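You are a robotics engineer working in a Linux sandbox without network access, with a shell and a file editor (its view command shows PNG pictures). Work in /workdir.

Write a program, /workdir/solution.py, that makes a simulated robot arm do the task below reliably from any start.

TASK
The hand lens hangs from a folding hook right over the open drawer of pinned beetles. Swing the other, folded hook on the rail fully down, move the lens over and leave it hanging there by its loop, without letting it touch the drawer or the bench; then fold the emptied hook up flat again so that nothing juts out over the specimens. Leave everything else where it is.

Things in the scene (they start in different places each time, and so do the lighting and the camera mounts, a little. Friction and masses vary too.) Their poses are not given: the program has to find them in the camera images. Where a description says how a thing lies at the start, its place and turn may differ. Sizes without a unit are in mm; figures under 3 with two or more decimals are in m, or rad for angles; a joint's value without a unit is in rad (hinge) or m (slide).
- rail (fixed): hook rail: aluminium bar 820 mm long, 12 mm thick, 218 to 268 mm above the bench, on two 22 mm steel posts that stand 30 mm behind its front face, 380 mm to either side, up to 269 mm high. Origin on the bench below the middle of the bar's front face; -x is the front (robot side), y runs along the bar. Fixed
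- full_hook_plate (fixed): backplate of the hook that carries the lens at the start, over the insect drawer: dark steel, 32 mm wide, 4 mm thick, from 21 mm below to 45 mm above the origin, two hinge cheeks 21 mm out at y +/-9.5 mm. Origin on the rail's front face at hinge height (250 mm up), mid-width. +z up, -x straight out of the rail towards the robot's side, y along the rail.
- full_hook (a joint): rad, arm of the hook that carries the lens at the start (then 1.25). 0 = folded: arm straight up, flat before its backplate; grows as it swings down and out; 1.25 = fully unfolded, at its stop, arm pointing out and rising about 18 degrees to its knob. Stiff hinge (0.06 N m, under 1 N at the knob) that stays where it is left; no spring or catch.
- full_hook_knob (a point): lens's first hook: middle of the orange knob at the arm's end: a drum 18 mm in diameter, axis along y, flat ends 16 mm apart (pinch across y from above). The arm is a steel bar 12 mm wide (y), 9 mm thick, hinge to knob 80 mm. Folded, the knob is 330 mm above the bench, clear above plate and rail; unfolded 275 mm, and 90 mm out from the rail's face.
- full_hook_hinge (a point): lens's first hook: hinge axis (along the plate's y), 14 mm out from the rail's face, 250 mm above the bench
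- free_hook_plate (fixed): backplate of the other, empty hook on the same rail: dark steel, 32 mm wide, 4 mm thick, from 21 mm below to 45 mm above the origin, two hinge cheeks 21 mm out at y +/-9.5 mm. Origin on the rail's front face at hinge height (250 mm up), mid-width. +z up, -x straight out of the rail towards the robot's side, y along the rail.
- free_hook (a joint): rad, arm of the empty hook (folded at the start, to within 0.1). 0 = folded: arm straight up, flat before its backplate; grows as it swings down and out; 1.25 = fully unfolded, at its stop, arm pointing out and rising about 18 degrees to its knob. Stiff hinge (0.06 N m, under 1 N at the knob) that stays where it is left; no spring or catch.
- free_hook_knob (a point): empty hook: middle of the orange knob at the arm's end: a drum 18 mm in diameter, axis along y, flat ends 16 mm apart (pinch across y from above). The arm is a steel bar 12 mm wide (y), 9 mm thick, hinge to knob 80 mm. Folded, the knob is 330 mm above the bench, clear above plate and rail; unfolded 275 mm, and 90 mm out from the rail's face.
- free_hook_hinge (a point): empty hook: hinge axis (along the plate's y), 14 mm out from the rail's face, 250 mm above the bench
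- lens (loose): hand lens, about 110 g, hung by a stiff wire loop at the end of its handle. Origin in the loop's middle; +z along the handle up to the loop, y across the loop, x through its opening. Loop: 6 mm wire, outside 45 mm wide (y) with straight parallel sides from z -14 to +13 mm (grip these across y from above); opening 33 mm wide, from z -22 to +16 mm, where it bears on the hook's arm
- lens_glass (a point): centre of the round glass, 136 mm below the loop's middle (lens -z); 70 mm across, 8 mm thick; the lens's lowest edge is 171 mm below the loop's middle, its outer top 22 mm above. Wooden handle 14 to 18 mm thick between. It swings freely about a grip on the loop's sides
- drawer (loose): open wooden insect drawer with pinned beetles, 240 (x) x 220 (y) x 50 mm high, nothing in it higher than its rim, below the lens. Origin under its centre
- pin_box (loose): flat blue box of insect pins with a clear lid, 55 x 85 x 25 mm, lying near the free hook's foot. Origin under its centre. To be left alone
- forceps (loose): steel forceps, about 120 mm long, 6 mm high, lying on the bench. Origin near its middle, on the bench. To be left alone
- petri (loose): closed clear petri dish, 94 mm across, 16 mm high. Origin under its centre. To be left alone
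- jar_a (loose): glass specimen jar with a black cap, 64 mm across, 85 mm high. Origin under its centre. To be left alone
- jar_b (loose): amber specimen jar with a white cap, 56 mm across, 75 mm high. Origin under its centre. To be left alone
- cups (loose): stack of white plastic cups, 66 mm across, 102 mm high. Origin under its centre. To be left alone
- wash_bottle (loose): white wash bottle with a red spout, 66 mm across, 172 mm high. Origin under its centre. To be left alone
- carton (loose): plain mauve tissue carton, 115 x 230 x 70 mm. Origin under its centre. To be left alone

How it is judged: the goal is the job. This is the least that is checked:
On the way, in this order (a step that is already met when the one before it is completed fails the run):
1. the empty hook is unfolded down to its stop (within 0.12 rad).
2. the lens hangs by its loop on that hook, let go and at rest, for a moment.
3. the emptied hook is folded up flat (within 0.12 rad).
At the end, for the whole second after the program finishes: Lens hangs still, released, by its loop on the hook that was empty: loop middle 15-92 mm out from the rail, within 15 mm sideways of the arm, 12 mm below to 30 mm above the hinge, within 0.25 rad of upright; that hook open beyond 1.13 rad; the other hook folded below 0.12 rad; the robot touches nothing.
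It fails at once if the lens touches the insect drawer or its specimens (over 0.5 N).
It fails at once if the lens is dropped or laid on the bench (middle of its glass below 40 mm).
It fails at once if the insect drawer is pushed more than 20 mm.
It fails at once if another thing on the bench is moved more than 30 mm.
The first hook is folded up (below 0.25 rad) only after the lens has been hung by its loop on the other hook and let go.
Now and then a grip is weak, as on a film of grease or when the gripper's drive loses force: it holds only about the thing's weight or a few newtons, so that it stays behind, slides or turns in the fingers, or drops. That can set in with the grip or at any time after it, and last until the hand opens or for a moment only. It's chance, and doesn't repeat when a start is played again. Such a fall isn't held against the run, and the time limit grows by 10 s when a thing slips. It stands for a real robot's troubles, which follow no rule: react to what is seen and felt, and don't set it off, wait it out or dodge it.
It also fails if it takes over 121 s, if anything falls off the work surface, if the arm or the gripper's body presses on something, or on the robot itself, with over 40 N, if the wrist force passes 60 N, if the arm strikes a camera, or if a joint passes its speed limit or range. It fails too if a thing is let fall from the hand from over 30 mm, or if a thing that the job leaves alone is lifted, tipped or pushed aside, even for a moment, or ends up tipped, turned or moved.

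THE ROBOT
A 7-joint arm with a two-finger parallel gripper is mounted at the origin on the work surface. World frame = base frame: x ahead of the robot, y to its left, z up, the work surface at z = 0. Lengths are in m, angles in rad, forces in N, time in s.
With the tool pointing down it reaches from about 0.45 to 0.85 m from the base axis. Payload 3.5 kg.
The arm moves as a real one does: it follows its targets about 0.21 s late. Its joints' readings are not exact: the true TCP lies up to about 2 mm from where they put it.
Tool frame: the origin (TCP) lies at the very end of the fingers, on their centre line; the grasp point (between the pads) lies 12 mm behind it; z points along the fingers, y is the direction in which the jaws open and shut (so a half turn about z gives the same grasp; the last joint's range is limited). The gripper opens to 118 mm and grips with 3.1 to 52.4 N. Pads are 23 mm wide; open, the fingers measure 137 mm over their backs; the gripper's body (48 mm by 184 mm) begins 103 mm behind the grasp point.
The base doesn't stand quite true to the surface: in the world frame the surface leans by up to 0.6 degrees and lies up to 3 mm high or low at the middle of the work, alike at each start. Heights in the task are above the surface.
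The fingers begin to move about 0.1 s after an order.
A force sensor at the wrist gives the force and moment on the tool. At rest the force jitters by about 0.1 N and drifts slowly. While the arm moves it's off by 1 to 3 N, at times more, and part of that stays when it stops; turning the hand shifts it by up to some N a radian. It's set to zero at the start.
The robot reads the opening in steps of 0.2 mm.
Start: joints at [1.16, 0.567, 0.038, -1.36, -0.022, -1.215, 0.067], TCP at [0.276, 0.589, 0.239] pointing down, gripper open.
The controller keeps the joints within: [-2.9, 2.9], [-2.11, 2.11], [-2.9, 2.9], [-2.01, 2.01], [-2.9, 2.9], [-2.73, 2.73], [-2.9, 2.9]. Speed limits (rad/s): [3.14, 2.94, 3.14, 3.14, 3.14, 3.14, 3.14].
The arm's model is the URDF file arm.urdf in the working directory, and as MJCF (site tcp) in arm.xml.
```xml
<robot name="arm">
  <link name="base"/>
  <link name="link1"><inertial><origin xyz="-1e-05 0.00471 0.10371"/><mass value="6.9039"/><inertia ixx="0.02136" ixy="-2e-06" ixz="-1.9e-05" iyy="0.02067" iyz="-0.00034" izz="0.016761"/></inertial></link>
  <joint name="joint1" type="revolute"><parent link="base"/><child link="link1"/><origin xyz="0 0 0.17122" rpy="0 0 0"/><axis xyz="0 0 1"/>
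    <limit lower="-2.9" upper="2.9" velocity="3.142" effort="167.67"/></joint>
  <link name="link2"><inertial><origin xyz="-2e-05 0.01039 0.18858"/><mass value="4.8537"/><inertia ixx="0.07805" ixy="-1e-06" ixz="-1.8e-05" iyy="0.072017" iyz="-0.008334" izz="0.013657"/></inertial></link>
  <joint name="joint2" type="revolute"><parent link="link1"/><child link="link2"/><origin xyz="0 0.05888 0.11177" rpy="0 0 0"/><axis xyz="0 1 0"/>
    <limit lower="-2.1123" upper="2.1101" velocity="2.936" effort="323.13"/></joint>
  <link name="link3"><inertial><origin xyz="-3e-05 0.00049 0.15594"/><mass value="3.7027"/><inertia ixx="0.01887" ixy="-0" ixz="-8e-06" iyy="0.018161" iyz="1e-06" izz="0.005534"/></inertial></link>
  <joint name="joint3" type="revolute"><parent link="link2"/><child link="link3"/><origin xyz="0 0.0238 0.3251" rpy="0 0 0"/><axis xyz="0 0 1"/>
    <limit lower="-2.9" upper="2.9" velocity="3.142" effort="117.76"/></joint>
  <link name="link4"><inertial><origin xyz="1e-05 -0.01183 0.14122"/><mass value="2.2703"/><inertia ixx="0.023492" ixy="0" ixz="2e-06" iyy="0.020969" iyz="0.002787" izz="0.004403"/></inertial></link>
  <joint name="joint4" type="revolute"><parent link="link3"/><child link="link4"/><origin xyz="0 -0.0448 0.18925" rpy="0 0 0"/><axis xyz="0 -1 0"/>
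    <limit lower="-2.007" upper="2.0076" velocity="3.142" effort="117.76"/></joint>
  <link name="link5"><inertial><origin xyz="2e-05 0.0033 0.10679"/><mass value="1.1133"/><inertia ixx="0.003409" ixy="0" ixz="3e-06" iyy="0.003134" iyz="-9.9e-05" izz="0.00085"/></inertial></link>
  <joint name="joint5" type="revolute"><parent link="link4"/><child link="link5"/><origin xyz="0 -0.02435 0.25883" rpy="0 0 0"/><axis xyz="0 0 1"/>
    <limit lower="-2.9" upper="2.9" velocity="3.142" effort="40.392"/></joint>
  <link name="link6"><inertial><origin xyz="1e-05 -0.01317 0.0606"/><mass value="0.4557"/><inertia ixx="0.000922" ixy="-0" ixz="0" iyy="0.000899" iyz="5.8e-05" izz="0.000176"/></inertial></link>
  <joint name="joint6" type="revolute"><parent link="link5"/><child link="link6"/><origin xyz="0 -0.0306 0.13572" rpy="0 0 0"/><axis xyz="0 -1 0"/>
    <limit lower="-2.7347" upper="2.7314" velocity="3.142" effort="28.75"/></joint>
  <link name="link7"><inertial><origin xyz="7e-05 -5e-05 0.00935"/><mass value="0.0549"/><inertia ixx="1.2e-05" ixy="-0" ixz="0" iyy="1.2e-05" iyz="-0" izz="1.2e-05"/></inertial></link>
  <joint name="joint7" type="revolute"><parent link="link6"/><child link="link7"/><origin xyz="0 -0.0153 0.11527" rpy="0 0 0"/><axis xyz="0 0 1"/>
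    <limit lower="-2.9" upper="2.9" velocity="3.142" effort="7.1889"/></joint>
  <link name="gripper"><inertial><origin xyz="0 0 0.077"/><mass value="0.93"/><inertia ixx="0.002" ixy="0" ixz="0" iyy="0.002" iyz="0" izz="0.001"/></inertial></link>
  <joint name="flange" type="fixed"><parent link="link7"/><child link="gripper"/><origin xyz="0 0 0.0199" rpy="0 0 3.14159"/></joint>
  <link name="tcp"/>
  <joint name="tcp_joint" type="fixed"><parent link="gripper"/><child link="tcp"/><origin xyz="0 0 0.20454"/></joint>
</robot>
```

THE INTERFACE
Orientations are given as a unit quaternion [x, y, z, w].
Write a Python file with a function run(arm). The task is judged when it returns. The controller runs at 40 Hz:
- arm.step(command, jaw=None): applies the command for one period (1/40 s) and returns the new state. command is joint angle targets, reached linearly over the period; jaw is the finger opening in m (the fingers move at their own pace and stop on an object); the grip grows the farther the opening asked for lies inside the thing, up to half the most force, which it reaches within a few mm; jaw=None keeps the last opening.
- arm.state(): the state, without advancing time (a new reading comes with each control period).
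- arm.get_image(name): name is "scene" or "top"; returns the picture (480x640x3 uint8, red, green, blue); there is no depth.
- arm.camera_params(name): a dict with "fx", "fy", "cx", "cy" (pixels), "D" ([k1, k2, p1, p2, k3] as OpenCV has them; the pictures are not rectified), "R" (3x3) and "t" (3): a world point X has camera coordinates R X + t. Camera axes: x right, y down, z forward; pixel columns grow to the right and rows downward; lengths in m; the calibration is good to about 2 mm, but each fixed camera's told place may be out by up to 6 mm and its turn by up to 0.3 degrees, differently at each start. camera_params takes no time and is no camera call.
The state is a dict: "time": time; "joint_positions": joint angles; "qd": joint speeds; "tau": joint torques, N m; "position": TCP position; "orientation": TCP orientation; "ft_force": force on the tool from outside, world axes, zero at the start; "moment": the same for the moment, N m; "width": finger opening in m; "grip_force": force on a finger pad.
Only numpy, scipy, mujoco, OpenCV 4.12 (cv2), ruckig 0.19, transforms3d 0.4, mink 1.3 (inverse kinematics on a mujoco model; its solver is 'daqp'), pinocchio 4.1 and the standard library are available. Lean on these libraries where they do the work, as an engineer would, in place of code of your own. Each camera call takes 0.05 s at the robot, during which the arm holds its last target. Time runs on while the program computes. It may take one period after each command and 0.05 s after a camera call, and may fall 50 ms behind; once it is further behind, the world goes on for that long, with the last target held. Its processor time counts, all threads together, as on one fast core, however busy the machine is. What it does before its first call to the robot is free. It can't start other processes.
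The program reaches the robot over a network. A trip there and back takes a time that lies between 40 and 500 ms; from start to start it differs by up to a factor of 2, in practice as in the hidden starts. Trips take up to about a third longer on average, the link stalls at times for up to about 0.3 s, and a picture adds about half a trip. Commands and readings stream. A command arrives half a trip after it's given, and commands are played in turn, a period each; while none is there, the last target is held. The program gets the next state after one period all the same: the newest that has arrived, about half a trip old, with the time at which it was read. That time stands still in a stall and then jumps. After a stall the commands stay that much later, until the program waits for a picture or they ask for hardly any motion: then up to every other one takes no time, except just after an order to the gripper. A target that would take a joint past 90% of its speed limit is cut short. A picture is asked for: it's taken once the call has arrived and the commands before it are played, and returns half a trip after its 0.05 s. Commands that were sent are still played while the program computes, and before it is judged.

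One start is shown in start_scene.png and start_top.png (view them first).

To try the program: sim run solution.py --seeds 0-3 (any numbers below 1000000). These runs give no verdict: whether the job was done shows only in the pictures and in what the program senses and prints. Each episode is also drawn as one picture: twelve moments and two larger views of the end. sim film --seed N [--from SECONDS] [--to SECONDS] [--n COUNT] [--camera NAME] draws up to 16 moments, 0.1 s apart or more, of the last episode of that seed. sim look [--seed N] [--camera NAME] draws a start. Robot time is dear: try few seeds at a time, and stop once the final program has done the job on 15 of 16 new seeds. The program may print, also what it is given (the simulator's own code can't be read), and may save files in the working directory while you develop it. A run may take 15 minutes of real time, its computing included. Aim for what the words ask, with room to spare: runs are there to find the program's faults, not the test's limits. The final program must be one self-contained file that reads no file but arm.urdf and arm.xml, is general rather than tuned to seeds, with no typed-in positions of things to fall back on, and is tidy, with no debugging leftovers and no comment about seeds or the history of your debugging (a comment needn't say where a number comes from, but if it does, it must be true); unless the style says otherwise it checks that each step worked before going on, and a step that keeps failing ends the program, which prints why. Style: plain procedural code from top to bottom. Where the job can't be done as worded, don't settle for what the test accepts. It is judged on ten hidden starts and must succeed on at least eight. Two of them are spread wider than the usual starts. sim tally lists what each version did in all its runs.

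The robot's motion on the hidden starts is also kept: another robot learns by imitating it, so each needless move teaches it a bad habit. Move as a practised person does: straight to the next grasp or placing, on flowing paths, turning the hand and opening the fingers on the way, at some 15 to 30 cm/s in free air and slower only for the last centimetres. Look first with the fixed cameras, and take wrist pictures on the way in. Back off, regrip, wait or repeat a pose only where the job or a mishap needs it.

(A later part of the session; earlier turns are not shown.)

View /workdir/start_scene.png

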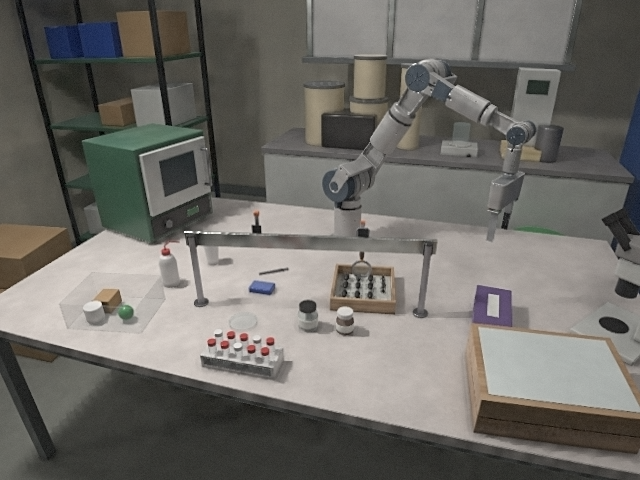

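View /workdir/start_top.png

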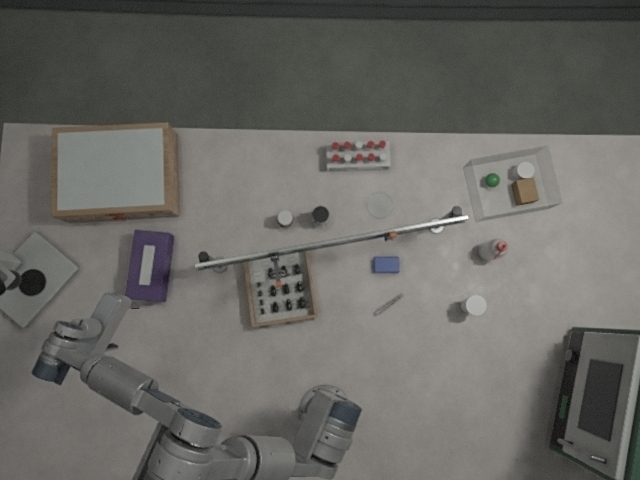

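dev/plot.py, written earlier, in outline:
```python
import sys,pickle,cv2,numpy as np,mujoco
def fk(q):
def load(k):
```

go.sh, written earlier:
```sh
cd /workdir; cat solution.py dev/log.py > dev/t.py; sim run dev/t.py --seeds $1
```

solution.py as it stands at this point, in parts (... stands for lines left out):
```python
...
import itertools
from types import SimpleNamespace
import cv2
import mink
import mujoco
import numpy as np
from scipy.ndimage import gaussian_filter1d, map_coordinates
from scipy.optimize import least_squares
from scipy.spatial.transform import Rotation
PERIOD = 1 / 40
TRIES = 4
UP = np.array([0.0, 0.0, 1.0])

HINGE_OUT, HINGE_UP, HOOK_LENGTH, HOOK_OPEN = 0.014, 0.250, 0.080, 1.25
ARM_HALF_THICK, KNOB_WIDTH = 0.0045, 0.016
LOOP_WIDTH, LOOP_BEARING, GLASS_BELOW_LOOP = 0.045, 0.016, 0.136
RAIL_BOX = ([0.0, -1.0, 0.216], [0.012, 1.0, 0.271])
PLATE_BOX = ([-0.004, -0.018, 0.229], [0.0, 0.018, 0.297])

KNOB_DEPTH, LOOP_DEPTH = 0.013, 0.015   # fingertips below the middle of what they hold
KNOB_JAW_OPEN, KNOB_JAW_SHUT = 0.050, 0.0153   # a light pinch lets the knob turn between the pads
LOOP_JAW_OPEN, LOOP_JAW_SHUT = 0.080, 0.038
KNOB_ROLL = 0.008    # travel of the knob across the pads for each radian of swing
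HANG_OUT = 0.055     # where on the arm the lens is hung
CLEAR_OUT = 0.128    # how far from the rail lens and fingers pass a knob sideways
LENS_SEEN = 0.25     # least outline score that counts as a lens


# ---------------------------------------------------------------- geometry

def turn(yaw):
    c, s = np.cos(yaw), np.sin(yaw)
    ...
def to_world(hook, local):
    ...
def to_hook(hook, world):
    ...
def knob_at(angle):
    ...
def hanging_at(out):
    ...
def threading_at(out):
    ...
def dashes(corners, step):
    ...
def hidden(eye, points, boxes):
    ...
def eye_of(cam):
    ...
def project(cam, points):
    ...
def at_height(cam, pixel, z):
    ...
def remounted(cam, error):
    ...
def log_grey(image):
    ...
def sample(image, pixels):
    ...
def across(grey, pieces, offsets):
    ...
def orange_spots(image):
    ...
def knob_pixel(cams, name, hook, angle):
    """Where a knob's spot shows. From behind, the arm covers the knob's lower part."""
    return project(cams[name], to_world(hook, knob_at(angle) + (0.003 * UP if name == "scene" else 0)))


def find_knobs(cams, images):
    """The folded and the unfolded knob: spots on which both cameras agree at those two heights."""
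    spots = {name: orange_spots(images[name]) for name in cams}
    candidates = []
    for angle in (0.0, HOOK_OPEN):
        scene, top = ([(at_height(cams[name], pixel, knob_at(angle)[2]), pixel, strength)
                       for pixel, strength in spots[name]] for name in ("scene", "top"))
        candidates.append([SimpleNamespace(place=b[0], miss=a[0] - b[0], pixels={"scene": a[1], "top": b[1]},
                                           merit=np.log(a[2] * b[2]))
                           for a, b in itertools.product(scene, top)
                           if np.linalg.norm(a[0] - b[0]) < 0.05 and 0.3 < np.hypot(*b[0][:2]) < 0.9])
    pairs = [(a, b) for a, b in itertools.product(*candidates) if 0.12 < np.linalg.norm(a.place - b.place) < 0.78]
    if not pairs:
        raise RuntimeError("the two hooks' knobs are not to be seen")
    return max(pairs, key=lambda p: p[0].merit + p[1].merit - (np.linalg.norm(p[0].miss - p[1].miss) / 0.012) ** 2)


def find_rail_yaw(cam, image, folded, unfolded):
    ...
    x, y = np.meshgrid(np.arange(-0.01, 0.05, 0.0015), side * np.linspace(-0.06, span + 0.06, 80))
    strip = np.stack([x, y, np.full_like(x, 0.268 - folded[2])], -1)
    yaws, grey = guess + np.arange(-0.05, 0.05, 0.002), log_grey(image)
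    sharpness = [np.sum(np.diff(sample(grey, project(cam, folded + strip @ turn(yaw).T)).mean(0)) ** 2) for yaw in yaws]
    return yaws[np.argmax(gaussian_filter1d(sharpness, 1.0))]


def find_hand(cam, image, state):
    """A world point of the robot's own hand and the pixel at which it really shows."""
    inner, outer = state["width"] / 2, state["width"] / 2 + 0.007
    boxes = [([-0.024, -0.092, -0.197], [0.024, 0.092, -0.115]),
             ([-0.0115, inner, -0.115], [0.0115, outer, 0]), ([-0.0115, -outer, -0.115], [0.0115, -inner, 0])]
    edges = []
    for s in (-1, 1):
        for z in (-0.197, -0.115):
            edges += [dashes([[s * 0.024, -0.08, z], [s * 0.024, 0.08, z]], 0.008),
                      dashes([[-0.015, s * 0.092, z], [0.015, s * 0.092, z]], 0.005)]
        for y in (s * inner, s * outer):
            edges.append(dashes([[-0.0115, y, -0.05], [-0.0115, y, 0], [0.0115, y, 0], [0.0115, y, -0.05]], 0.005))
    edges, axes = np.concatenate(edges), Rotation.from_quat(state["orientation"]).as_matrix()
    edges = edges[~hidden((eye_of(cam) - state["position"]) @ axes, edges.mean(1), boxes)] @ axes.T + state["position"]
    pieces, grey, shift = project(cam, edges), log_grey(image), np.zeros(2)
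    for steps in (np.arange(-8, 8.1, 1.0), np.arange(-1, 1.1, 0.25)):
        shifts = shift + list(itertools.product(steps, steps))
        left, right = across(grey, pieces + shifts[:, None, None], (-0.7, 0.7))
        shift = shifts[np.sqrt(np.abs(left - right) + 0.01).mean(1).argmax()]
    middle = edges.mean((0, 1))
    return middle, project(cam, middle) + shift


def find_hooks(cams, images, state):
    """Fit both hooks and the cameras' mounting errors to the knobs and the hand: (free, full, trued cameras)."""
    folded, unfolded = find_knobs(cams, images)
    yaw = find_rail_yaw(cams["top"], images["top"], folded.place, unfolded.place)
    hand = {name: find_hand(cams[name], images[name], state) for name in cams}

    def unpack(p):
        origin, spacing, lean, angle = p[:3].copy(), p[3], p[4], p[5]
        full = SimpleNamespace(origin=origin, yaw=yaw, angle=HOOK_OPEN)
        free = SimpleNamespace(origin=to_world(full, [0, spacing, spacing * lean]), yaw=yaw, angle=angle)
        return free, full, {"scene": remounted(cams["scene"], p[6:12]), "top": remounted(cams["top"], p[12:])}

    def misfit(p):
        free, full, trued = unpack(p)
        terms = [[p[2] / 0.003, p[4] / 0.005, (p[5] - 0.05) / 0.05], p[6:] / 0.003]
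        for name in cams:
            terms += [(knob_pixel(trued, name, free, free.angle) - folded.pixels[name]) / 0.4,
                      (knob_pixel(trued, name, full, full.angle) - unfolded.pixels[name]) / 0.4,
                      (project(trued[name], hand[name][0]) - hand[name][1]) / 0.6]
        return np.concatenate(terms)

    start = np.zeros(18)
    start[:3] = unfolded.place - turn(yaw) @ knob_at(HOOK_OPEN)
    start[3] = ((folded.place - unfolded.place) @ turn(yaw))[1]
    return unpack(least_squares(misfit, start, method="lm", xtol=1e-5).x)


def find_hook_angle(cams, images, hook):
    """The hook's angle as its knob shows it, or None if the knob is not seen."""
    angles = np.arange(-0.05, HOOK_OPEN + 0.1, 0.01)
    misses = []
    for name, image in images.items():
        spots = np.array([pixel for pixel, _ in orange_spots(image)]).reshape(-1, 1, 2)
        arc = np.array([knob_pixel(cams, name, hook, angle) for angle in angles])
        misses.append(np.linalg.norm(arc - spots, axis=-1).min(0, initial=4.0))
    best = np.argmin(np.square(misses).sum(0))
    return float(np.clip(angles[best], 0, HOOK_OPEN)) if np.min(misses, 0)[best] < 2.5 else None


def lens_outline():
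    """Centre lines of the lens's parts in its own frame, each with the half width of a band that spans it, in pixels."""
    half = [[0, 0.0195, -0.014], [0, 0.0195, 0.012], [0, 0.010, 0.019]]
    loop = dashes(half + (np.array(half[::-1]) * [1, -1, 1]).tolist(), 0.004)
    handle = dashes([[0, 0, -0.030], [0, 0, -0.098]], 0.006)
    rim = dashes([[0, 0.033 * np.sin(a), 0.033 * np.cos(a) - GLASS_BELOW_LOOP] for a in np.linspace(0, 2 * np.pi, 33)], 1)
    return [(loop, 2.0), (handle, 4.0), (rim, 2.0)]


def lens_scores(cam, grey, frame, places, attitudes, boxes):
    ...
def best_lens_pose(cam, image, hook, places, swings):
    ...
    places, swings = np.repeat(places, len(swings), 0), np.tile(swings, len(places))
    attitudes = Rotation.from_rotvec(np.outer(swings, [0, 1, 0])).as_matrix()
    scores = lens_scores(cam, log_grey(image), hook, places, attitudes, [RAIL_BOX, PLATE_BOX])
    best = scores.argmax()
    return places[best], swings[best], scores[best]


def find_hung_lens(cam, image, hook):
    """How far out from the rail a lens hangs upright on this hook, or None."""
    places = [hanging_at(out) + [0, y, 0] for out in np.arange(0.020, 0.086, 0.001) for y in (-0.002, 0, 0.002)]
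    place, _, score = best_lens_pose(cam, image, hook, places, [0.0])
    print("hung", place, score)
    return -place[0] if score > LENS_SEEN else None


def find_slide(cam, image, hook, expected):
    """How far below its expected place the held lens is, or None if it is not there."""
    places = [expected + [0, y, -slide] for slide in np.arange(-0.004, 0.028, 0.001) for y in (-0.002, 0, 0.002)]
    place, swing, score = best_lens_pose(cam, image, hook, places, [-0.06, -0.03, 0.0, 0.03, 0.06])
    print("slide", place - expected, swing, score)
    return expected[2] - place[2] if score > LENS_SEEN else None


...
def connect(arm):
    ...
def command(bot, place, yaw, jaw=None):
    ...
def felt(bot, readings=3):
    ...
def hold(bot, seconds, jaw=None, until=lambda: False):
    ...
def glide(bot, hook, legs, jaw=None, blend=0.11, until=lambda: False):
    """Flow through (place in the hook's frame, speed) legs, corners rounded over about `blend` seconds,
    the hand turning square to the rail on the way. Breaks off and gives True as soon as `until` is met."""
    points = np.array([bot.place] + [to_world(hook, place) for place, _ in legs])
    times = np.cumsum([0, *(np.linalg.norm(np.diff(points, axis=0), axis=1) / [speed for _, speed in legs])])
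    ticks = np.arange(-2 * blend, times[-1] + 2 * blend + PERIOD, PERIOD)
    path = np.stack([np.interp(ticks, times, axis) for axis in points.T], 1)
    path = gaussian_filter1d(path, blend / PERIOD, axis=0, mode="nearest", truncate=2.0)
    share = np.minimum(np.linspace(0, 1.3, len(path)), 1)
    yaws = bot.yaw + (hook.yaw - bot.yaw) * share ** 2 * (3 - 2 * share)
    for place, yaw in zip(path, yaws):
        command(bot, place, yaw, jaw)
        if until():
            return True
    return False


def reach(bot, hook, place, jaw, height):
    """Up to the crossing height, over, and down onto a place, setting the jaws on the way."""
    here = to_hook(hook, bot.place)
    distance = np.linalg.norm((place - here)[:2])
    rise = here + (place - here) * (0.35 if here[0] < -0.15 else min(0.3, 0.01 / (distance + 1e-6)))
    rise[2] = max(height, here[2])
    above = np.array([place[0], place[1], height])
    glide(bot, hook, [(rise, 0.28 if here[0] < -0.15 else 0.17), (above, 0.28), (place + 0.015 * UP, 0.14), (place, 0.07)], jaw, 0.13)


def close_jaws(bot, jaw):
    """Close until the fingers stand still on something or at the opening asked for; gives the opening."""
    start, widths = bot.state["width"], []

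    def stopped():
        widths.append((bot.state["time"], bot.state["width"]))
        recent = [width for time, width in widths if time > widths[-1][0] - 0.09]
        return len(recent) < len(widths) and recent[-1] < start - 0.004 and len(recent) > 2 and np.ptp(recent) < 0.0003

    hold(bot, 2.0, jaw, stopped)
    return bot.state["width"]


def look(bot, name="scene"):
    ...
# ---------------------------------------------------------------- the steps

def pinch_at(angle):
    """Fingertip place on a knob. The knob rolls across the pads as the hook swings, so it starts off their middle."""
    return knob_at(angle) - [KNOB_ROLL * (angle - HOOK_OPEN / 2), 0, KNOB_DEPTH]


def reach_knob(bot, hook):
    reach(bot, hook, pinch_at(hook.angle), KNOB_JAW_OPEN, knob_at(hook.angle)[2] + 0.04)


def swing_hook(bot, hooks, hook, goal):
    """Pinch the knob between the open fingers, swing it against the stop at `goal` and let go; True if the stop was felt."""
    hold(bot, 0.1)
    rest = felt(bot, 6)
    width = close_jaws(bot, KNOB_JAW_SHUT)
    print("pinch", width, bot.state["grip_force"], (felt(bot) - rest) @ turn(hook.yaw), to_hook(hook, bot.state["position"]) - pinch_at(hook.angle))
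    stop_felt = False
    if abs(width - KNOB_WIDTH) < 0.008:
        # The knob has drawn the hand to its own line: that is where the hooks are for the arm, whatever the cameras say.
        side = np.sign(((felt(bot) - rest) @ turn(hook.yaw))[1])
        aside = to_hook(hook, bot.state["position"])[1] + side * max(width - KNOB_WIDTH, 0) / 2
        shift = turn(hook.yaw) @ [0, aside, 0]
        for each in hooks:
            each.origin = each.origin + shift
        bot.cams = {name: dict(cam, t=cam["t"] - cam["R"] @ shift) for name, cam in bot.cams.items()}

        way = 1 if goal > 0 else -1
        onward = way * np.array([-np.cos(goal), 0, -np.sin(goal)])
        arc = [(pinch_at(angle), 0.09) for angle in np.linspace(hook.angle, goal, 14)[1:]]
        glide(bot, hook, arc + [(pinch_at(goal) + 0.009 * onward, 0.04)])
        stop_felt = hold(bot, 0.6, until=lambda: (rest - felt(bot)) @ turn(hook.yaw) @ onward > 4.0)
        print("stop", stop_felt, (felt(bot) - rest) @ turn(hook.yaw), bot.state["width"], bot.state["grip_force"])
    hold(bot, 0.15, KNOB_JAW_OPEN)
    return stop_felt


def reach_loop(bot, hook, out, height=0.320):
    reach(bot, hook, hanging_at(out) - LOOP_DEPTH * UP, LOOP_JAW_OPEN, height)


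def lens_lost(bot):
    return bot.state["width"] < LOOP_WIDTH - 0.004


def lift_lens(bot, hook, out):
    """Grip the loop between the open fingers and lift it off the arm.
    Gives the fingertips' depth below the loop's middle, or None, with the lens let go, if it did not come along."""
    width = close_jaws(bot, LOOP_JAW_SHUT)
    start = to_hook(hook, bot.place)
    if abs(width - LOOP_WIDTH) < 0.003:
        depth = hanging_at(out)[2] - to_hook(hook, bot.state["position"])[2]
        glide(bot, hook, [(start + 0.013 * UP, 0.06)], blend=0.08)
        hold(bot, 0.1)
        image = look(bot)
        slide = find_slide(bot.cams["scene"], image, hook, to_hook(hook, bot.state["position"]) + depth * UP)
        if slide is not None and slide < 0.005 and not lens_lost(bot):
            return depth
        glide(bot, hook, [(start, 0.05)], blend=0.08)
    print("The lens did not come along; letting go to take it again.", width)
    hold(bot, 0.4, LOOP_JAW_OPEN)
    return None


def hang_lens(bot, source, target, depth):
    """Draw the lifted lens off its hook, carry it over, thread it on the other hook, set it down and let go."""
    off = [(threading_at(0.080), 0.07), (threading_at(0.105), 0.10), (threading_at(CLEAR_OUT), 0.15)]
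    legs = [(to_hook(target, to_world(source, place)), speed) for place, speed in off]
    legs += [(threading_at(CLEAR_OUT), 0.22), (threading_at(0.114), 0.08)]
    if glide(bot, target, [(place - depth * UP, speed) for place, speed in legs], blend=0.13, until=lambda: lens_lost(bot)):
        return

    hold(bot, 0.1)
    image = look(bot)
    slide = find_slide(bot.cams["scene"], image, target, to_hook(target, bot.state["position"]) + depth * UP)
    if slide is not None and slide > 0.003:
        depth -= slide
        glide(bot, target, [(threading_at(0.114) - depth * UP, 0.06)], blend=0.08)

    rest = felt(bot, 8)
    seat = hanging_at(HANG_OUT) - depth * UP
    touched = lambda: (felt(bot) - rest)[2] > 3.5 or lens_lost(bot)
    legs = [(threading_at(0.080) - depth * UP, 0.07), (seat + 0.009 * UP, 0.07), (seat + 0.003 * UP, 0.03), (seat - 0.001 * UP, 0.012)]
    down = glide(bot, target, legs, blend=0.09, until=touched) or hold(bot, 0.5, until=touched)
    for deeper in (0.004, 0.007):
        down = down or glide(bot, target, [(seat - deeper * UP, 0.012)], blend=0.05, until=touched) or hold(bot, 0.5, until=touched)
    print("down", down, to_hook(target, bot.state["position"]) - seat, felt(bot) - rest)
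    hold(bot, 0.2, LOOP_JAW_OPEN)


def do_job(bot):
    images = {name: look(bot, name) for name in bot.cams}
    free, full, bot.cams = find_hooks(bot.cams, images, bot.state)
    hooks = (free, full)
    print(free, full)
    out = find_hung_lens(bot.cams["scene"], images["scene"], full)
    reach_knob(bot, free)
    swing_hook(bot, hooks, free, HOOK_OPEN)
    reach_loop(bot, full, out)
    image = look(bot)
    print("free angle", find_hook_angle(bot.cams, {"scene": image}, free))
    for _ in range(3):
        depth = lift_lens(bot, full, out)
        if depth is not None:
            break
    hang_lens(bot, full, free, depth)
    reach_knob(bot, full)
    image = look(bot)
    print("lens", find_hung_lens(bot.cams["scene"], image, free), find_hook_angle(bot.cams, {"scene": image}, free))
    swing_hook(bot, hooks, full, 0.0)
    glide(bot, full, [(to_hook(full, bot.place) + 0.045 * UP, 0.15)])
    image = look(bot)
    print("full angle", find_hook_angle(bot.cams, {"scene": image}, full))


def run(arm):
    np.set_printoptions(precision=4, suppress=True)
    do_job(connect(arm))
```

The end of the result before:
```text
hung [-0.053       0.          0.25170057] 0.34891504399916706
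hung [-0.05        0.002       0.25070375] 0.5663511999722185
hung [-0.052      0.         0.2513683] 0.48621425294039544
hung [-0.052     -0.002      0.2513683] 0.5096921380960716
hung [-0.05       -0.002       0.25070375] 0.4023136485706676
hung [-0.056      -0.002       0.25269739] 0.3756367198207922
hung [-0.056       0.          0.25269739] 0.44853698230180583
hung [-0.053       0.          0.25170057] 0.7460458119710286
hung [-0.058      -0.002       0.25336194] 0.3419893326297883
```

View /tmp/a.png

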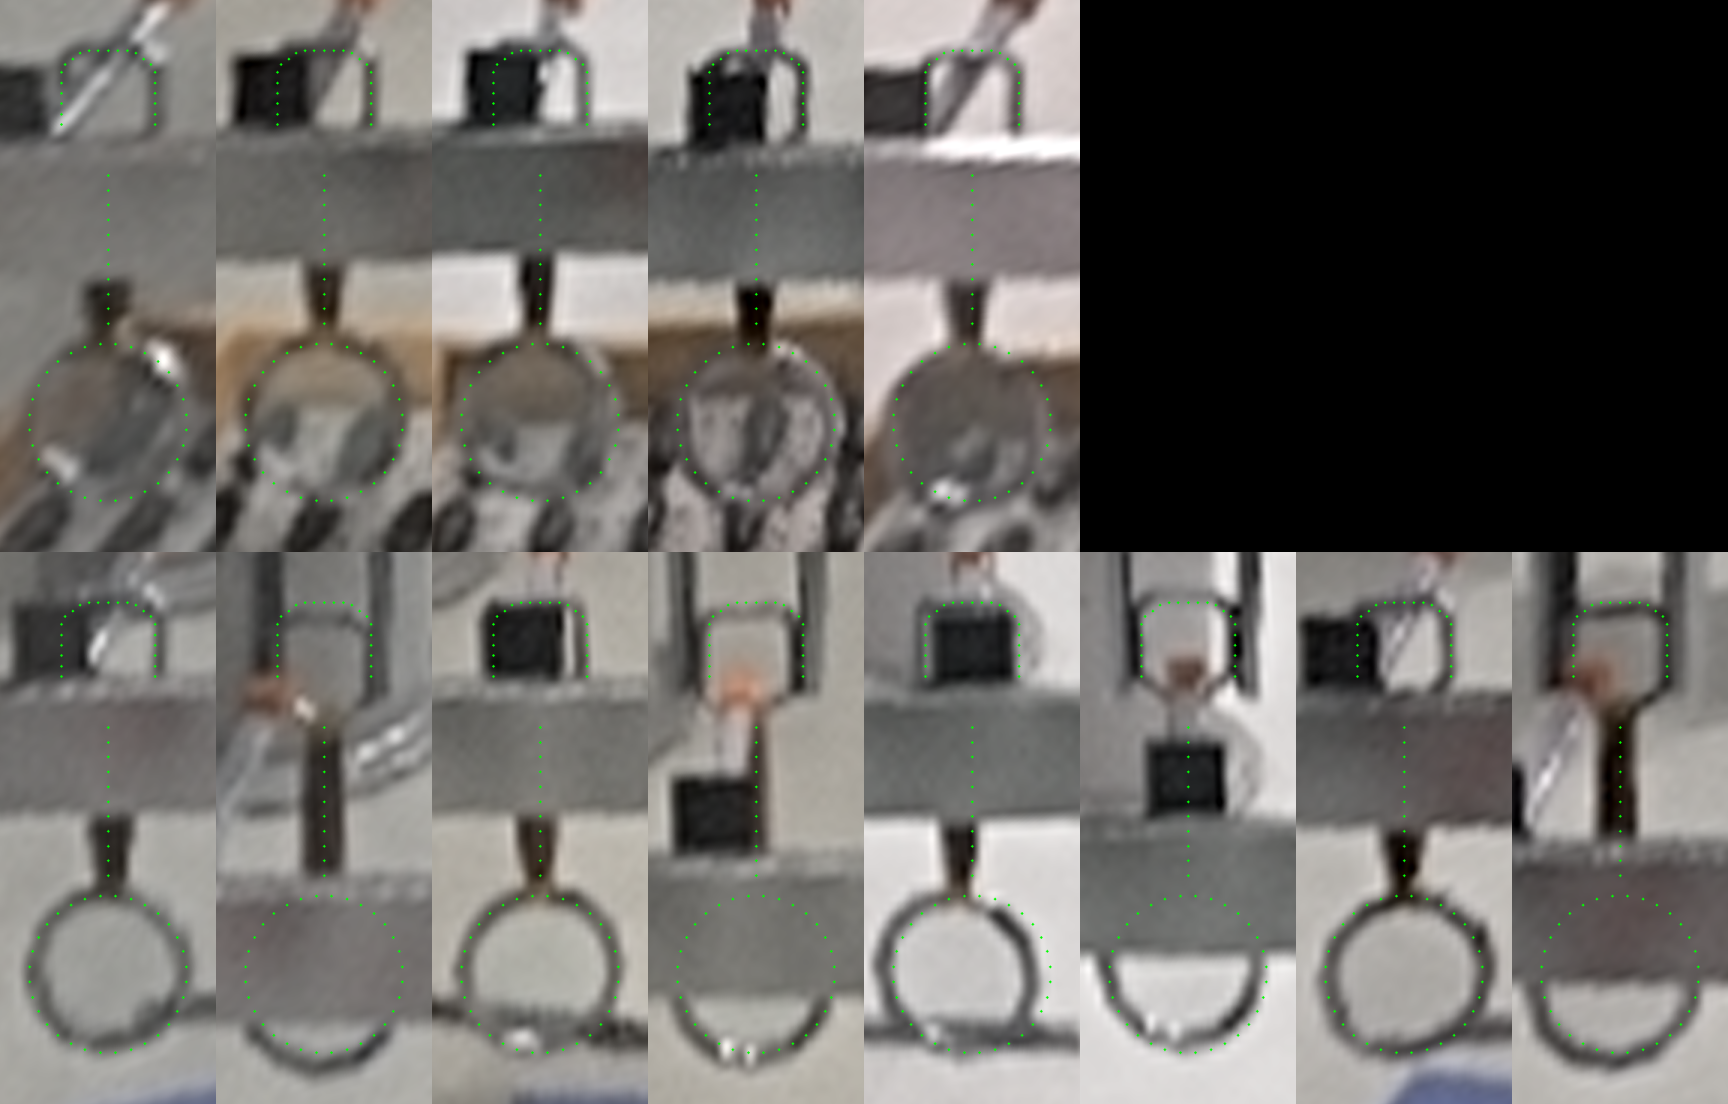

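```bash
cd /workdir; python - <<'E'
s=open('solution.py').read()
def rep(a,b):
    global s
    assert s.count(a)==1,a
    s=s.replace(a,b)
rep('''    pieces, grey, shift = project(cam, edges), log_grey(image), np.zeros(2)
    for steps in (np.arange(-8, 8.1, 1.0), np.arange(-1, 1.1, 0.25)):
        shifts = shift + list(itertools.product(steps, steps))
        left, right = across(grey, pieces + shifts[:, None, None], (-0.7, 0.7))
        shift = shifts[np.sqrt(np.abs(left - right) + 0.01).mean(1).argmax()]
    middle = edges.mean((0, 1))
    return middle, project(cam, middle) + shift
''','''    middle = edges.mean((0, 1))
    return middle, project(cam, middle) + edge_shift(cam, image, edges, 8, np.abs)


def find_plate(cam, image, knob, angle, yaw):
    """The pixel of a hook's PLATE_MARK: from behind, the plate shows as a dark patch above the rail, below the knob."""
    offset = knob_at(angle) + KNOB_SPOT_RISE * UP
    hook = SimpleNamespace(origin=at_height(cam, knob, offset[2]) - turn(yaw) @ offset, yaw=yaw)
    corners = [[0, -0.0165, 0.268], [0, 0.0165, 0.268], [-0.002, 0.0165, 0.296], [-0.002, -0.0165, 0.296], [0, -0.0165, 0.268]]
    edges = to_world(hook, dashes(corners, 0.003))
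    return project(cam, to_world(hook, PLATE_MARK)) + edge_shift(cam, image, edges, 4, lambda step: np.maximum(step, 0))
''')
rep('''def find_hand(cam''','''def edge_shift(cam, image, edges, reach, contrast):
    """The shift, up to `reach` pixels, that lays a model's edges on the picture's.
    `contrast` rates the step in brightness across each piece."""
    pieces, grey, shift = project(cam, edges), log_grey(image), np.zeros(2)
    for steps in (np.arange(-reach, reach + 0.1), np.arange(-1, 1.1, 0.25)):
        shifts = shift + list(itertools.product(steps, steps))
        left, right = across(grey, pieces + shifts[:, None, None], (-0.7, 0.7))
        shift = shifts[np.sqrt(contrast(left - right) + 0.01).mean(1).argmax()]
    return shift


def find_hand(cam''')
rep('(0.003 * UP if name','(KNOB_SPOT_RISE * UP if name')
rep('''PLATE_BOX = ([-0.004, -0.018, 0.229], [0.0, 0.018, 0.297])
''','''PLATE_BOX = ([-0.004, -0.018, 0.229], [0.0, 0.018, 0.297])
PLATE_MARK = np.array([0.0, 0.0, 0.282])
KNOB_SPOT_RISE = 0.003   # seen from behind, the arm covers the knob's lower part
''')
rep('''"""Where a knob's spot shows. From behind, the arm covers the knob's lower part."""''','''"""Where a knob's orange spot shows."""''')
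rep('''for name in cams}

    def unpack''','''for name in cams}
    plates = [find_plate(cams["scene"], images["scene"], knob.pixels["scene"], angle, yaw)
              for knob, angle in ((folded, 0.05), (unfolded, HOOK_OPEN))]

    def unpack''')
rep('''        for name in cams:
            terms += [(knob_pixel(trued, name, free, free.angle) - folded.pixels[name]) / 0.4,
                      (knob_pixel(trued, name, full, full.angle) - unfolded.pixels[name]) / 0.4,
''','''        terms += [(project(trued["scene"], to_world(hook, PLATE_MARK)) - pixel) / 0.3 for hook, pixel in zip((free, full), plates)]
        for name, blur in (("scene", 0.7), ("top", 0.4)):
            terms += [(knob_pixel(trued, name, free, free.angle) - folded.pixels[name]) / blur,
                      (knob_pixel(trued, name, full, full.angle) - unfolded.pixels[name]) / blur,
''')
rep("to the knobs and the hand:","to the knobs, the plates and the hand:")
rep('''    return unpack(least_squares(misfit, start, method="lm", xtol=1e-5).x)''','''    fit = least_squares(misfit, start, method="lm", xtol=1e-5)
    print("fit", fit.cost, fit.fun[15:].round(1))
    return unpack(fit.x)''')
rep("[0, 0.0195, 0.012], [0, 0.010, 0.019]]","[0, 0.0195, 0.013], [0, 0.013, 0.019]]")
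open('solution.py','w').write(s)
E
cat > dev/v5.py <<'E'
import sys,pickle,time;sys.path[:0]=['.','dev']
from solution import *
from plot import load
np.set_printoptions(precision=4,suppress=True,linewidth=160)
for k,j in(('179701',16),('268479',16),('423826',5),('239059',5),('279808',None)):
    d=load(k);I=d['ims'];free,full,cams=find_hooks(d['cams'],{'scene':I[0][3],'top':I[1][3]},I[0][2]);c=cams['scene']
    i=np.argmax(d['grip_force']>15)+2
    print(k,free.origin,full.origin,round(free.angle,3),'touch',to_hook(free,d['position'][i])[1].round(4))
    u=find_hung_lens(c,I[0][3],full)
    if j: find_hung_lens(c,I[j][3],free)
    if j!=16:
        depth=hanging_at(u)[2]-to_hook(full,I[2][2]['position'])[2];p=to_hook(full,I[3][2]['position']);p[0]=-u;p[1]=0
        find_slide(c,I[3][3],full,p+depth*UP)
        print(find_hook_angle(cams,{'scene':I[2][3]},free),find_hook_angle(cams,{'scene':I[-1][3]},full))
E
python dev/v5.py
```

```text
fit 9.281806915112508 [-1.   0.2  0.2 -0.5  0.1  0.1 -0.1  0.2  1.   1.  -0.9 -0.5 -0.1  0.7  1.5  0.1]
179701 [ 0.5969  0.0781 -0.0013] [ 0.5288 -0.2449 -0.0016] 0.106 touch 0.0021
hung [-0.053   0.      0.2517] 0.34155754421068274
hung [-0.049   0.      0.2504] 0.5590765635172527
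fit 3.578153907042658 [-0.1 -0.2 -0.5  0.   0.   0.1 -0.3  0.1  1.3  0.1 -0.2 -0.1 -0.7  0.4  1.1 -0.4]
268479 [ 0.6112  0.191  -0.0006] [ 0.6225 -0.1679 -0.0001] 0.068 touch 0.002
hung [-0.052   0.      0.2514] 0.48868051068536167
hung [-0.052  -0.002   0.2514] 0.5449511916549118
fit 6.682600891800301 [ 0.6 -0.2 -0.3 -0.8 -0.2  0.4 -0.6  0.9  0.1  0.7  0.6  0.1 -0.7 -0.2  0.7 -0.1]
423826 [ 0.5437  0.1454 -0.0033] [ 0.6101 -0.2138 -0.0034] 0.034 touch 0.0012
hung [-0.053  -0.002   0.2517] 0.4221878392355783
hung [-0.058  -0.002   0.2534] 0.38266117342056766
slide [0.    0.002 0.001] -0.06 0.4903296516055152
1.2200000000000002 0.010000000000000009
fit 3.6873415622643746 [ 0.3  0.1 -0.3 -0.8 -0.5  0.3 -0.2  0.9  0.7  0.8  0.1  0.  -0.6 -0.2  0.8  0.3]
239059 [ 0.6261 -0.0471 -0.0025] [ 0.6517  0.2272 -0.0029] 0.079 touch 0.0022
hung [-0.059   0.      0.2537] 0.4466005140735257
hung [-0.053   0.002   0.2517] 0.7318031436107197
slide [ 0.     0.    -0.004] 0.0 0.44721907954062184
1.25 0.04000000000000002
fit 7.247541236209888 [-0.8  0.6 -0.  -0.2 -0.1 -0.6  0.3 -0.6  1.3  0.9 -0.9 -0.5 -0.1  0.6  1.4 -0.1]
279808 [ 0.5836  0.224  -0.0019] [ 0.5282 -0.0874 -0.0022] 0.1 touch 0.0025
hung [-0.052   0.      0.2514] 0.35424410502115883
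slide [ 0.     0.002 -0.001] -0.03 0.469344477499685
1.2300000000000002 None
```

```bash
cd /workdir; python - <<'E'
s=open('solution.py').read()
def rep(a,b):
    global s
    assert s.count(a)==1,a
    s=s.replace(a,b)
rep('0.050, 0.0153 ','0.046, 0.01575')
rep('''def find_hook_angle(cams, images, hook):
    """The hook's angle as its knob shows it, or None if the knob is not seen."""
    angles = np.arange(-0.05, HOOK_OPEN + 0.1, 0.01)
''','''def find_hook_angle(cams, images, hook, low=-0.1, high=HOOK_OPEN + 0.1):
    """The hook's angle between low and high as its knob shows it, or None if the knob is not seen there."""
    angles = np.arange(low, high, 0.01)
''')
a=s.index('def find_hung_lens');b=s.index('def find_slide')
s=s[:a]+'''def find_hung_lens(cam, image, hook):
    """Where on this hook a lens hangs, as (distance out from the rail, swing), or None."""
    rough = [hanging_at(out) + [0, y, 0] for out in np.arange(0.020, 0.086, 0.002) for y in np.arange(-0.008, 0.009, 0.002)]
    place, _, _ = best_lens_pose(cam, image, hook, rough, [0.0])
    fine = [hanging_at(step - place[0]) + [0, place[1] + y, 0] for step, y in itertools.product((-0.001, 0, 0.001), repeat=2)]
    place, swing, score = best_lens_pose(cam, image, hook, fine, np.linspace(-0.2, 0.2, 11))
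    print("hung", place, swing, score)
    return (-place[0], swing) if score > LENS_SEEN else None


'''+s[b:]
rep('''    for place, yaw in zip(path, yaws):
        command(bot, place, yaw, jaw)
''','''    for place, yaw, done in zip(path, yaws, share):
        command(bot, place, yaw, jaw if done > 0.55 else None)
''')
rep('''the hand turning square to the rail on the way. Breaks''','''turning square to the rail and setting the jaws on the way. Breaks''')
a=s.index('def reach(bot');b=s.index('def close_jaws')
s=s[:a]+'''def reach(bot, hook, place, jaw, height):
    """Up to the crossing height, over, and down onto a place. Away from the rail the rise is a gentle slope."""
    here = to_hook(hook, bot.place)
    over = (place - here) * [1, 1, 0]
    if here[0] < -0.16:
        rise, speed = here + 0.35 * over, 0.28
    else:
        rise, speed = here + over * 0.01 / max(np.linalg.norm(over), 0.03), 0.17
    rise[2] = max(height, here[2])
    legs = [(rise, speed), ([place[0], place[1], height], 0.28)]
    if place[2] < height:
        legs += [(place + 0.015 * UP, 0.14), (place, 0.07)]
    glide(bot, hook, legs, jaw, 0.13)


'''+s[b:]
a=s.index('def reach_knob')
s=s[:a]+'''def reach_knob(bot, hook):
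    reach(bot, hook, pinch_at(hook.angle), KNOB_JAW_OPEN, max(knob_at(hook.angle)[2] + 0.04, CROSSING_HEIGHT))


def reach_loop(bot, hook, out):
    reach(bot, hook, hanging_at(out) - LOOP_DEPTH * UP, LOOP_JAW_OPEN, CROSSING_HEIGHT)


def hover(bot, hook):
    """Go high over a hook, where the hand hides nothing of the other one."""
    reach(bot, hook, np.array([-HANG_OUT, 0, HOVER_HEIGHT]), LOOP_JAW_OPEN, HOVER_HEIGHT)


def swing_hook(bot, hook, other, goal):
    """Pinch the knob between the open fingers, swing it against the stop at `goal` and let go; True if the stop was felt."""
    hold(bot, 0.1)
    rest = felt(bot, 6)

    def push():
        return (felt(bot) - rest) @ turn(hook.yaw)

    width = close_jaws(bot, KNOB_JAW_SHUT)
    print("pinch", width, bot.state["grip_force"], push(), to_hook(hook, bot.state["position"]) - pinch_at(hook.angle))

    # The knob draws the hand onto its own line, which shows what sideways error the cameras have left.
    aside = to_hook(hook, bot.state["position"])[1] + np.sign(push()[1]) * max(width - KNOB_WIDTH, 0) / 2
    stop_felt = False
    if abs(aside) < 0.012:
        shift = turn(hook.yaw) @ [0, aside, 0]
        hook.origin, other.origin = hook.origin + shift, other.origin + shift
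        bot.cams = {name: dict(cam, t=cam["t"] - cam["R"] @ shift) for name, cam in bot.cams.items()}

        onward = (1 if goal > 0 else -1) * np.array([-np.cos(goal), 0, -np.sin(goal)])
        arc = [(pinch_at(angle), 0.09) for angle in np.linspace(hook.angle, goal, 14)[1:]]
        glide(bot, hook, arc + [(pinch_at(goal) + OVERTRAVEL * onward, 0.04)])
        stop_felt = hold(bot, 0.9, until=lambda: push() @ onward < -4.0)
        print("stop", stop_felt, push(), bot.state["width"], bot.state["grip_force"])
    hold(bot, 0.1, KNOB_JAW_OPEN)
    return stop_felt


def set_hook(bot, hook, other, goal, move_on):
    """With the fingers round the knob: swing the hook to its stop, move on, and make sure by eye that it is there."""
    for _ in range(TRIES):
        if swing_hook(bot, hook, other, goal):
            move_on()
            angle = find_hook_angle(bot.cams, {"scene": look(bot)}, hook, goal - 0.35, goal + 0.35)
            print("angle", angle)
            if angle is not None and abs(angle - goal) < 0.09:
                hook.angle = goal
                return
        hover(bot, other)
        angle = find_hook_angle(bot.cams, {name: look(bot, name) for name in bot.cams}, hook)
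        print("angle2", angle)
        if angle is None:
            raise RuntimeError("the hook's knob is not to be seen after the swing")
        hook.angle = angle
        if abs(angle - goal) < 0.05:
            if goal > 0:
                move_on()
            return
        print(f"The hook stands at {angle:.2f} rad; taking its knob again.")
        reach_knob(bot, hook)
    raise RuntimeError(f"the hook does not go to {goal} rad")


def lens_lost(bot):
    return bot.state["width"] < LOOP_JAW_SHUT + 0.002


def slide_in_hand(bot, hook, depth):
    """How far the held lens has slid down in the fingers, by eye, or None if it is not seen there."""
    hold(bot, 0.1)
    image = look(bot)
    return find_slide(bot.cams["scene"], image, hook, to_hook(hook, bot.state["position"]) + depth * UP)


def lift_lens(bot, hook, out):
    """Grip the loop between the open fingers and lift it off the arm.
    Gives the fingertips' depth below the loop's middle, or None, with the lens let go, if it did not come along."""
    width = close_jaws(bot, LOOP_JAW_SHUT)
    start = to_hook(hook, bot.place)
    if abs(width - LOOP_WIDTH) < 0.003:
        depth = hanging_at(out)[2] - to_hook(hook, bot.state["position"])[2]
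        glide(bot, hook, [(start + 0.014 * UP, 0.06)], blend=0.08)
        slide = slide_in_hand(bot, hook, depth)
        if slide is not None and slide < 0.0075 and not lens_lost(bot):
            return depth
        glide(bot, hook, [(start + 0.002 * UP, 0.05)], blend=0.08)
    hold(bot, 0.4, LOOP_JAW_OPEN)
    return None


def carry_lens(bot, source, target, depth):
    """Draw the lifted lens off over the knob and bring its loop in front of the other knob.
    Gives the fingertips' depth below the loop's middle as it is by then, or None if the lens is lost."""
    off = [(threading_at(0.080), 0.07), (threading_at(0.105), 0.10), (threading_at(CLEAR_OUT), 0.15)]
    legs = [(to_hook(target, to_world(source, place)), speed) for place, speed in off]
    legs += [(threading_at(CLEAR_OUT), 0.22), (threading_at(READY_OUT), 0.08)]
    glide(bot, target, [(place - depth * UP, speed) for place, speed in legs], blend=0.13, until=lambda: lens_lost(bot))
    for _ in range(TRIES):
        slide = None if lens_lost(bot) else slide_in_hand(bot, target, depth)
        if lens_lost(bot):
            return None
        if slide is None:
            continue
        if slide < 0.0045:
            return depth
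        print(f"The lens has slid {slide * 1000:.0f} mm in the fingers; holding it higher.")
        depth -= slide
        glide(bot, target, [(threading_at(READY_OUT) - depth * UP, 0.08)], blend=0.06)
    raise RuntimeError("the lens does not sit still in the fingers")


def hang_lens(bot, hook, depth):
    """Thread the loop over the knob, lower it until it bears on the arm and let go; True if the arm was felt."""
    rest = felt(bot, 8)

    def borne():
        return (felt(bot) - rest)[2] > 3.0 or lens_lost(bot)

    seat = hanging_at(HANG_OUT) - depth * UP
    legs = [(threading_at(0.080) - depth * UP, 0.07), (seat + 0.010 * UP, 0.07), (seat + 0.004 * UP, 0.03), (seat - 0.001 * UP, 0.012)]
    down = glide(bot, hook, legs, blend=0.09, until=borne) or hold(bot, 0.5, until=borne)
    for deeper in (0.004, 0.007):
        down = down or glide(bot, hook, [(seat - deeper * UP, 0.012)], blend=0.05, until=borne) or hold(bot, 0.5, until=borne)
    print("down", down, to_hook(hook, bot.state["position"]) - seat, felt(bot) - rest)
    gentle = down and not lens_lost(bot)
    hold(bot, 0.15, LOOP_JAW_OPEN)
    return gentle


def hangs_still(bot, hook, gentle):
    """Whether the lens hangs at rest on this hook. One that was not set down gently is watched until it has settled."""
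    upright = 0
    for _ in range(25):
        seen = find_hung_lens(bot.cams["scene"], look(bot), hook)
        upright = upright + 1 if seen and abs(seen[1]) < 0.06 else 0
        if upright >= (1 if gentle else 3):
            return True
        gentle = False
    return False


def move_lens(bot, full, free, out):
    """With the fingers round the loop: hang the lens on the other hook, and end with the fingers round the emptied knob."""
    for _ in range(TRIES):
        depth = lift_lens(bot, full, out)
        if depth is not None:
            depth = carry_lens(bot, full, free, depth)
            if depth is not None:
                gentle = hang_lens(bot, free, depth)
                reach_knob(bot, full)
                if hangs_still(bot, free, gentle):
                    return
                raise RuntimeError("the lens does not hang still on the other hook")
            hold(bot, 0.3, LOOP_JAW_OPEN)
        seen = None
        for _ in range(TRIES):
            seen = seen or find_hung_lens(bot.cams["scene"], look(bot), full)
        if not seen:
            raise RuntimeError("the lens has slipped from the fingers and hangs on neither hook")
        print("The lens stayed on its hook; taking it again.")
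        out = seen[0]
        if abs(to_hook(full, bot.place)[0] + out) < 0.02 and depth is None:
            glide(bot, full, [(hanging_at(out) - LOOP_DEPTH * UP, 0.05)], blend=0.08)
        else:
            reach_loop(bot, full, out)
        hold(bot, 0.2)
    raise RuntimeError("the lens keeps slipping from the fingers")


def run(arm):
    np.set_printoptions(precision=4, suppress=True)
    bot = connect(arm)
    try:
        images = {name: look(bot, name) for name in bot.cams}
        free, full, bot.cams = find_hooks(bot.cams, images, bot.state)
        print(free.origin, full.origin, round(free.yaw, 3), round(free.angle, 3))
        seen = find_hung_lens(bot.cams["scene"], images["scene"], full)
        if not seen:
            raise RuntimeError("the lens is not to be seen on the unfolded hook")
        out = seen[0]

        reach_knob(bot, free)
        set_hook(bot, free, full, HOOK_OPEN, move_on=lambda: reach_loop(bot, full, out))
        move_lens(bot, full, free, out)
        set_hook(bot, full, free, 0.0, move_on=lambda: glide(bot, full, [(to_hook(full, bot.place) + 0.045 * UP, 0.15)]))
        print("Done: the lens hangs on the other hook and the emptied hook is folded.")
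    except RuntimeError as why:
        print(f"Stopped: {why}.")
'''
rep('''LENS_SEEN =''','''READY_OUT = 0.114    # where the loop stands before it is threaded
OVERTRAVEL = 0.008   # how far the fingers go on past a hook's stop
CROSSING_HEIGHT, HOVER_HEIGHT = 0.320, 0.370
LENS_SEEN =''')
open('solution.py','w').write(s)
E
sh dev/go.sh 2,4,6,7
```

```text
seed 2: ran (26.47 s, 0.12 s of it while the program computed)
  peaks (forces smoothed over 0.04 s; joint_speed as a share of its limit): {'wrist_N': 19.7, 'joint_speed': 0.19}
  printed:
    fit 5.858433964828241 [ 0.3 -0.2 -0.6 -0.3 -0.4  0.3 -0.4  0.   0.9  0.5  0.1  0.2 -0.8 -0.
      1.1  0.3]
    [ 0.5727  0.0892 -0.0023] [ 0.5187 -0.2418 -0.0022] -0.162 0.042
    hung [-0.053   0.001   0.2517] 0.0 0.5063046349419488
    pinch 0.016008 7.22246490418911 [-1.5848 10.0796  2.8729] [0.0006 0.0008 0.0002]
    stop True [ 3.9658 14.9811  5.9672] 0.016008 7.618454173207283
    angle 1.2300000000000004
    slide [ 0.     0.    -0.001] 0.03 0.4727674299670804
    slide [0.    0.    0.003] 0.03 0.6451161702473959
    down True [0.0009 0.0004 0.    ] [ 0.4402 -0.2457  3.7807]
    hung [-0.058  -0.002   0.2534] 0.0 0.498359618648406
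    pinch 0.016008 7.219543308019638 [-0.6856 -5.3493  0.4239] [ 0.     -0.0005  0.    ]
    stop True [-5.8685 -0.9229 -0.8669] 0.016008 7.552701383829117
    angle 0.010000000000000342
    Done: the lens hangs on the other hook and the emptied hook is folded.
    LOG 041679
seed 4: ran (28.98 s, 0.2 s of it while the program computed)
  peaks (forces smoothed over 0.04 s; joint_speed as a share of its limit): {'wrist_N': 19.24, 'joint_speed': 0.18}
  printed:
    fit 6.912715377030163 [-0.8  0.6  0.  -0.2 -0.1 -0.6  0.3 -0.6  1.4  0.7 -0.9 -0.5 -0.1  0.6
      1.5 -0.2]
    [ 0.5835  0.224  -0.0015] [ 0.5281 -0.0874 -0.0019] -0.176 0.1
    hung [-0.053   0.      0.2517] 0.03999999999999998 0.3707317352294922
    pinch 0.016008 8.275599321350455 [-1.5517 14.9882  4.5232] [0.0009 0.0025 0.0002]
    stop True [6.653  6.6011 2.4311] 0.016008 9.23645630478859
    angle 1.2300000000000004
    slide [ 0.     0.    -0.003] -0.03 0.44654591878255206
    slide [0.    0.    0.001] 0.0 0.6420700073242187
    down True [ 0.0001  0.0001 -0.0014] [-0.283  -0.4387  3.8378]
    hung [-0.051 -0.001  0.251] 0.03999999999999998 0.658747673034668
    pinch 0.016008 7.442324683070183 [-1.4787 12.0014  2.0184] [-0.0001  0.0006 -0.    ]
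    stop False [-3.9479  3.8769 -9.9395] 0.016008 7.459833472967148
    angle2 0.0
    Done: the lens hangs on the other hook and the emptied hook is folded.
    LOG 279808
seed 6: ran (27.34 s, 0.13 s of it while the program computed)
  peaks (forces smoothed over 0.04 s; joint_speed as a share of its limit): {'wrist_N': 26.99, 'joint_speed': 0.21}
  printed:
    fit 1.8917255624099067 [-0.4  0.1  0.2  0.1 -0.  -0.3 -0.  -0.6  0.6  0.6 -0.4 -0.3  0.1  0.3
      0.3 -0.2]
    [ 0.5187 -0.2281 -0.002 ] [ 0.535   0.148  -0.0018] -0.043 0.085
    hung [-0.052  -0.003   0.2514] -0.04000000000000001 0.3678130409934304
    pinch 0.016008 10.800754129886627 [-2.2473 21.5367 14.0433] [0.0004 0.0016 0.0002]
    stop True [ 4.0896 11.6235 11.6145] 0.016008 7.688259724527597
    angle 1.25
    slide [ 0.     0.002 -0.002] -0.06 0.38697730170355904
    slide [0.    0.002 0.003] 0.0 0.6414134632457387
    down True [ 0.0003 -0.0001 -0.0008] [0.6064 0.2554 3.0297]
    hung [-0.054  0.     0.252] 0.0 0.7086240132649739
    pinch 0.016008 7.615824937820435 [0.4303 0.8742 0.5523] [-0.0001  0.0009 -0.    ]
    stop True [-4.1895 -8.8309  2.269 ] 0.016008 8.135586306452751
    angle 0.0
    Done: the lens hangs on the other hook and the emptied hook is folded.
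    LOG 025122
seed 7: ran (26.63 s, 0.17 s of it while the program computed)
  peaks (forces smoothed over 0.04 s; joint_speed as a share of its limit): {'wrist_N': 18.64, 'joint_speed': 0.16}
  printed:
    fit 3.1953536285796895 [ 0.1 -0.4 -0.6 -0.1  0.4  0.4 -0.4  0.5  0.5  0.6  0.3  0.1 -0.8  0.1
      0.6 -0.3]
    [ 0.6428  0.2791 -0.0011] [ 0.6034 -0.0851 -0.0005] -0.108 0.047
    hung [-0.052   0.004   0.2514] 0.0 0.4424095789591471
    pinch 0.016008 7.303772494196892 [-0.7714  4.1701  1.1896] [0.0003 0.0005 0.0002]
    stop True [ 3.9454 15.7073  5.3687] 0.016008 7.733087777160108
    angle 1.2100000000000004
    slide [0.    0.002 0.001] -0.03 0.41891397748674664
    slide [ 0.    -0.002  0.   ] 0.06 0.5446184476216634
    down True [0.0009 0.0007 0.0005] [-0.1034 -0.1018  3.7477]
    hung [-0.056   0.001   0.2527] 0.0 0.513966013173588
    pinch 0.016008 8.078878372907639 [ 0.0909 -0.6714  0.4269] [-0.      0.0001 -0.    ]
    stop True [-5.8919  1.4524 -1.1431] 0.016008 7.444712966680527
    angle 3.3306690738754696e-16
    Done: the lens hangs on the other hook and the emptied hook is folded.
    LOG 230623
seed 2 drawn, picture: /workdir/pics/film_15_2.png
seed 4 drawn, picture: /workdir/pics/film_15_4.png
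seed 6 drawn, picture: /workdir/pics/film_15_6.png
seed 7 drawn, picture: /workdir/pics/film_15_7.png
4 run
```

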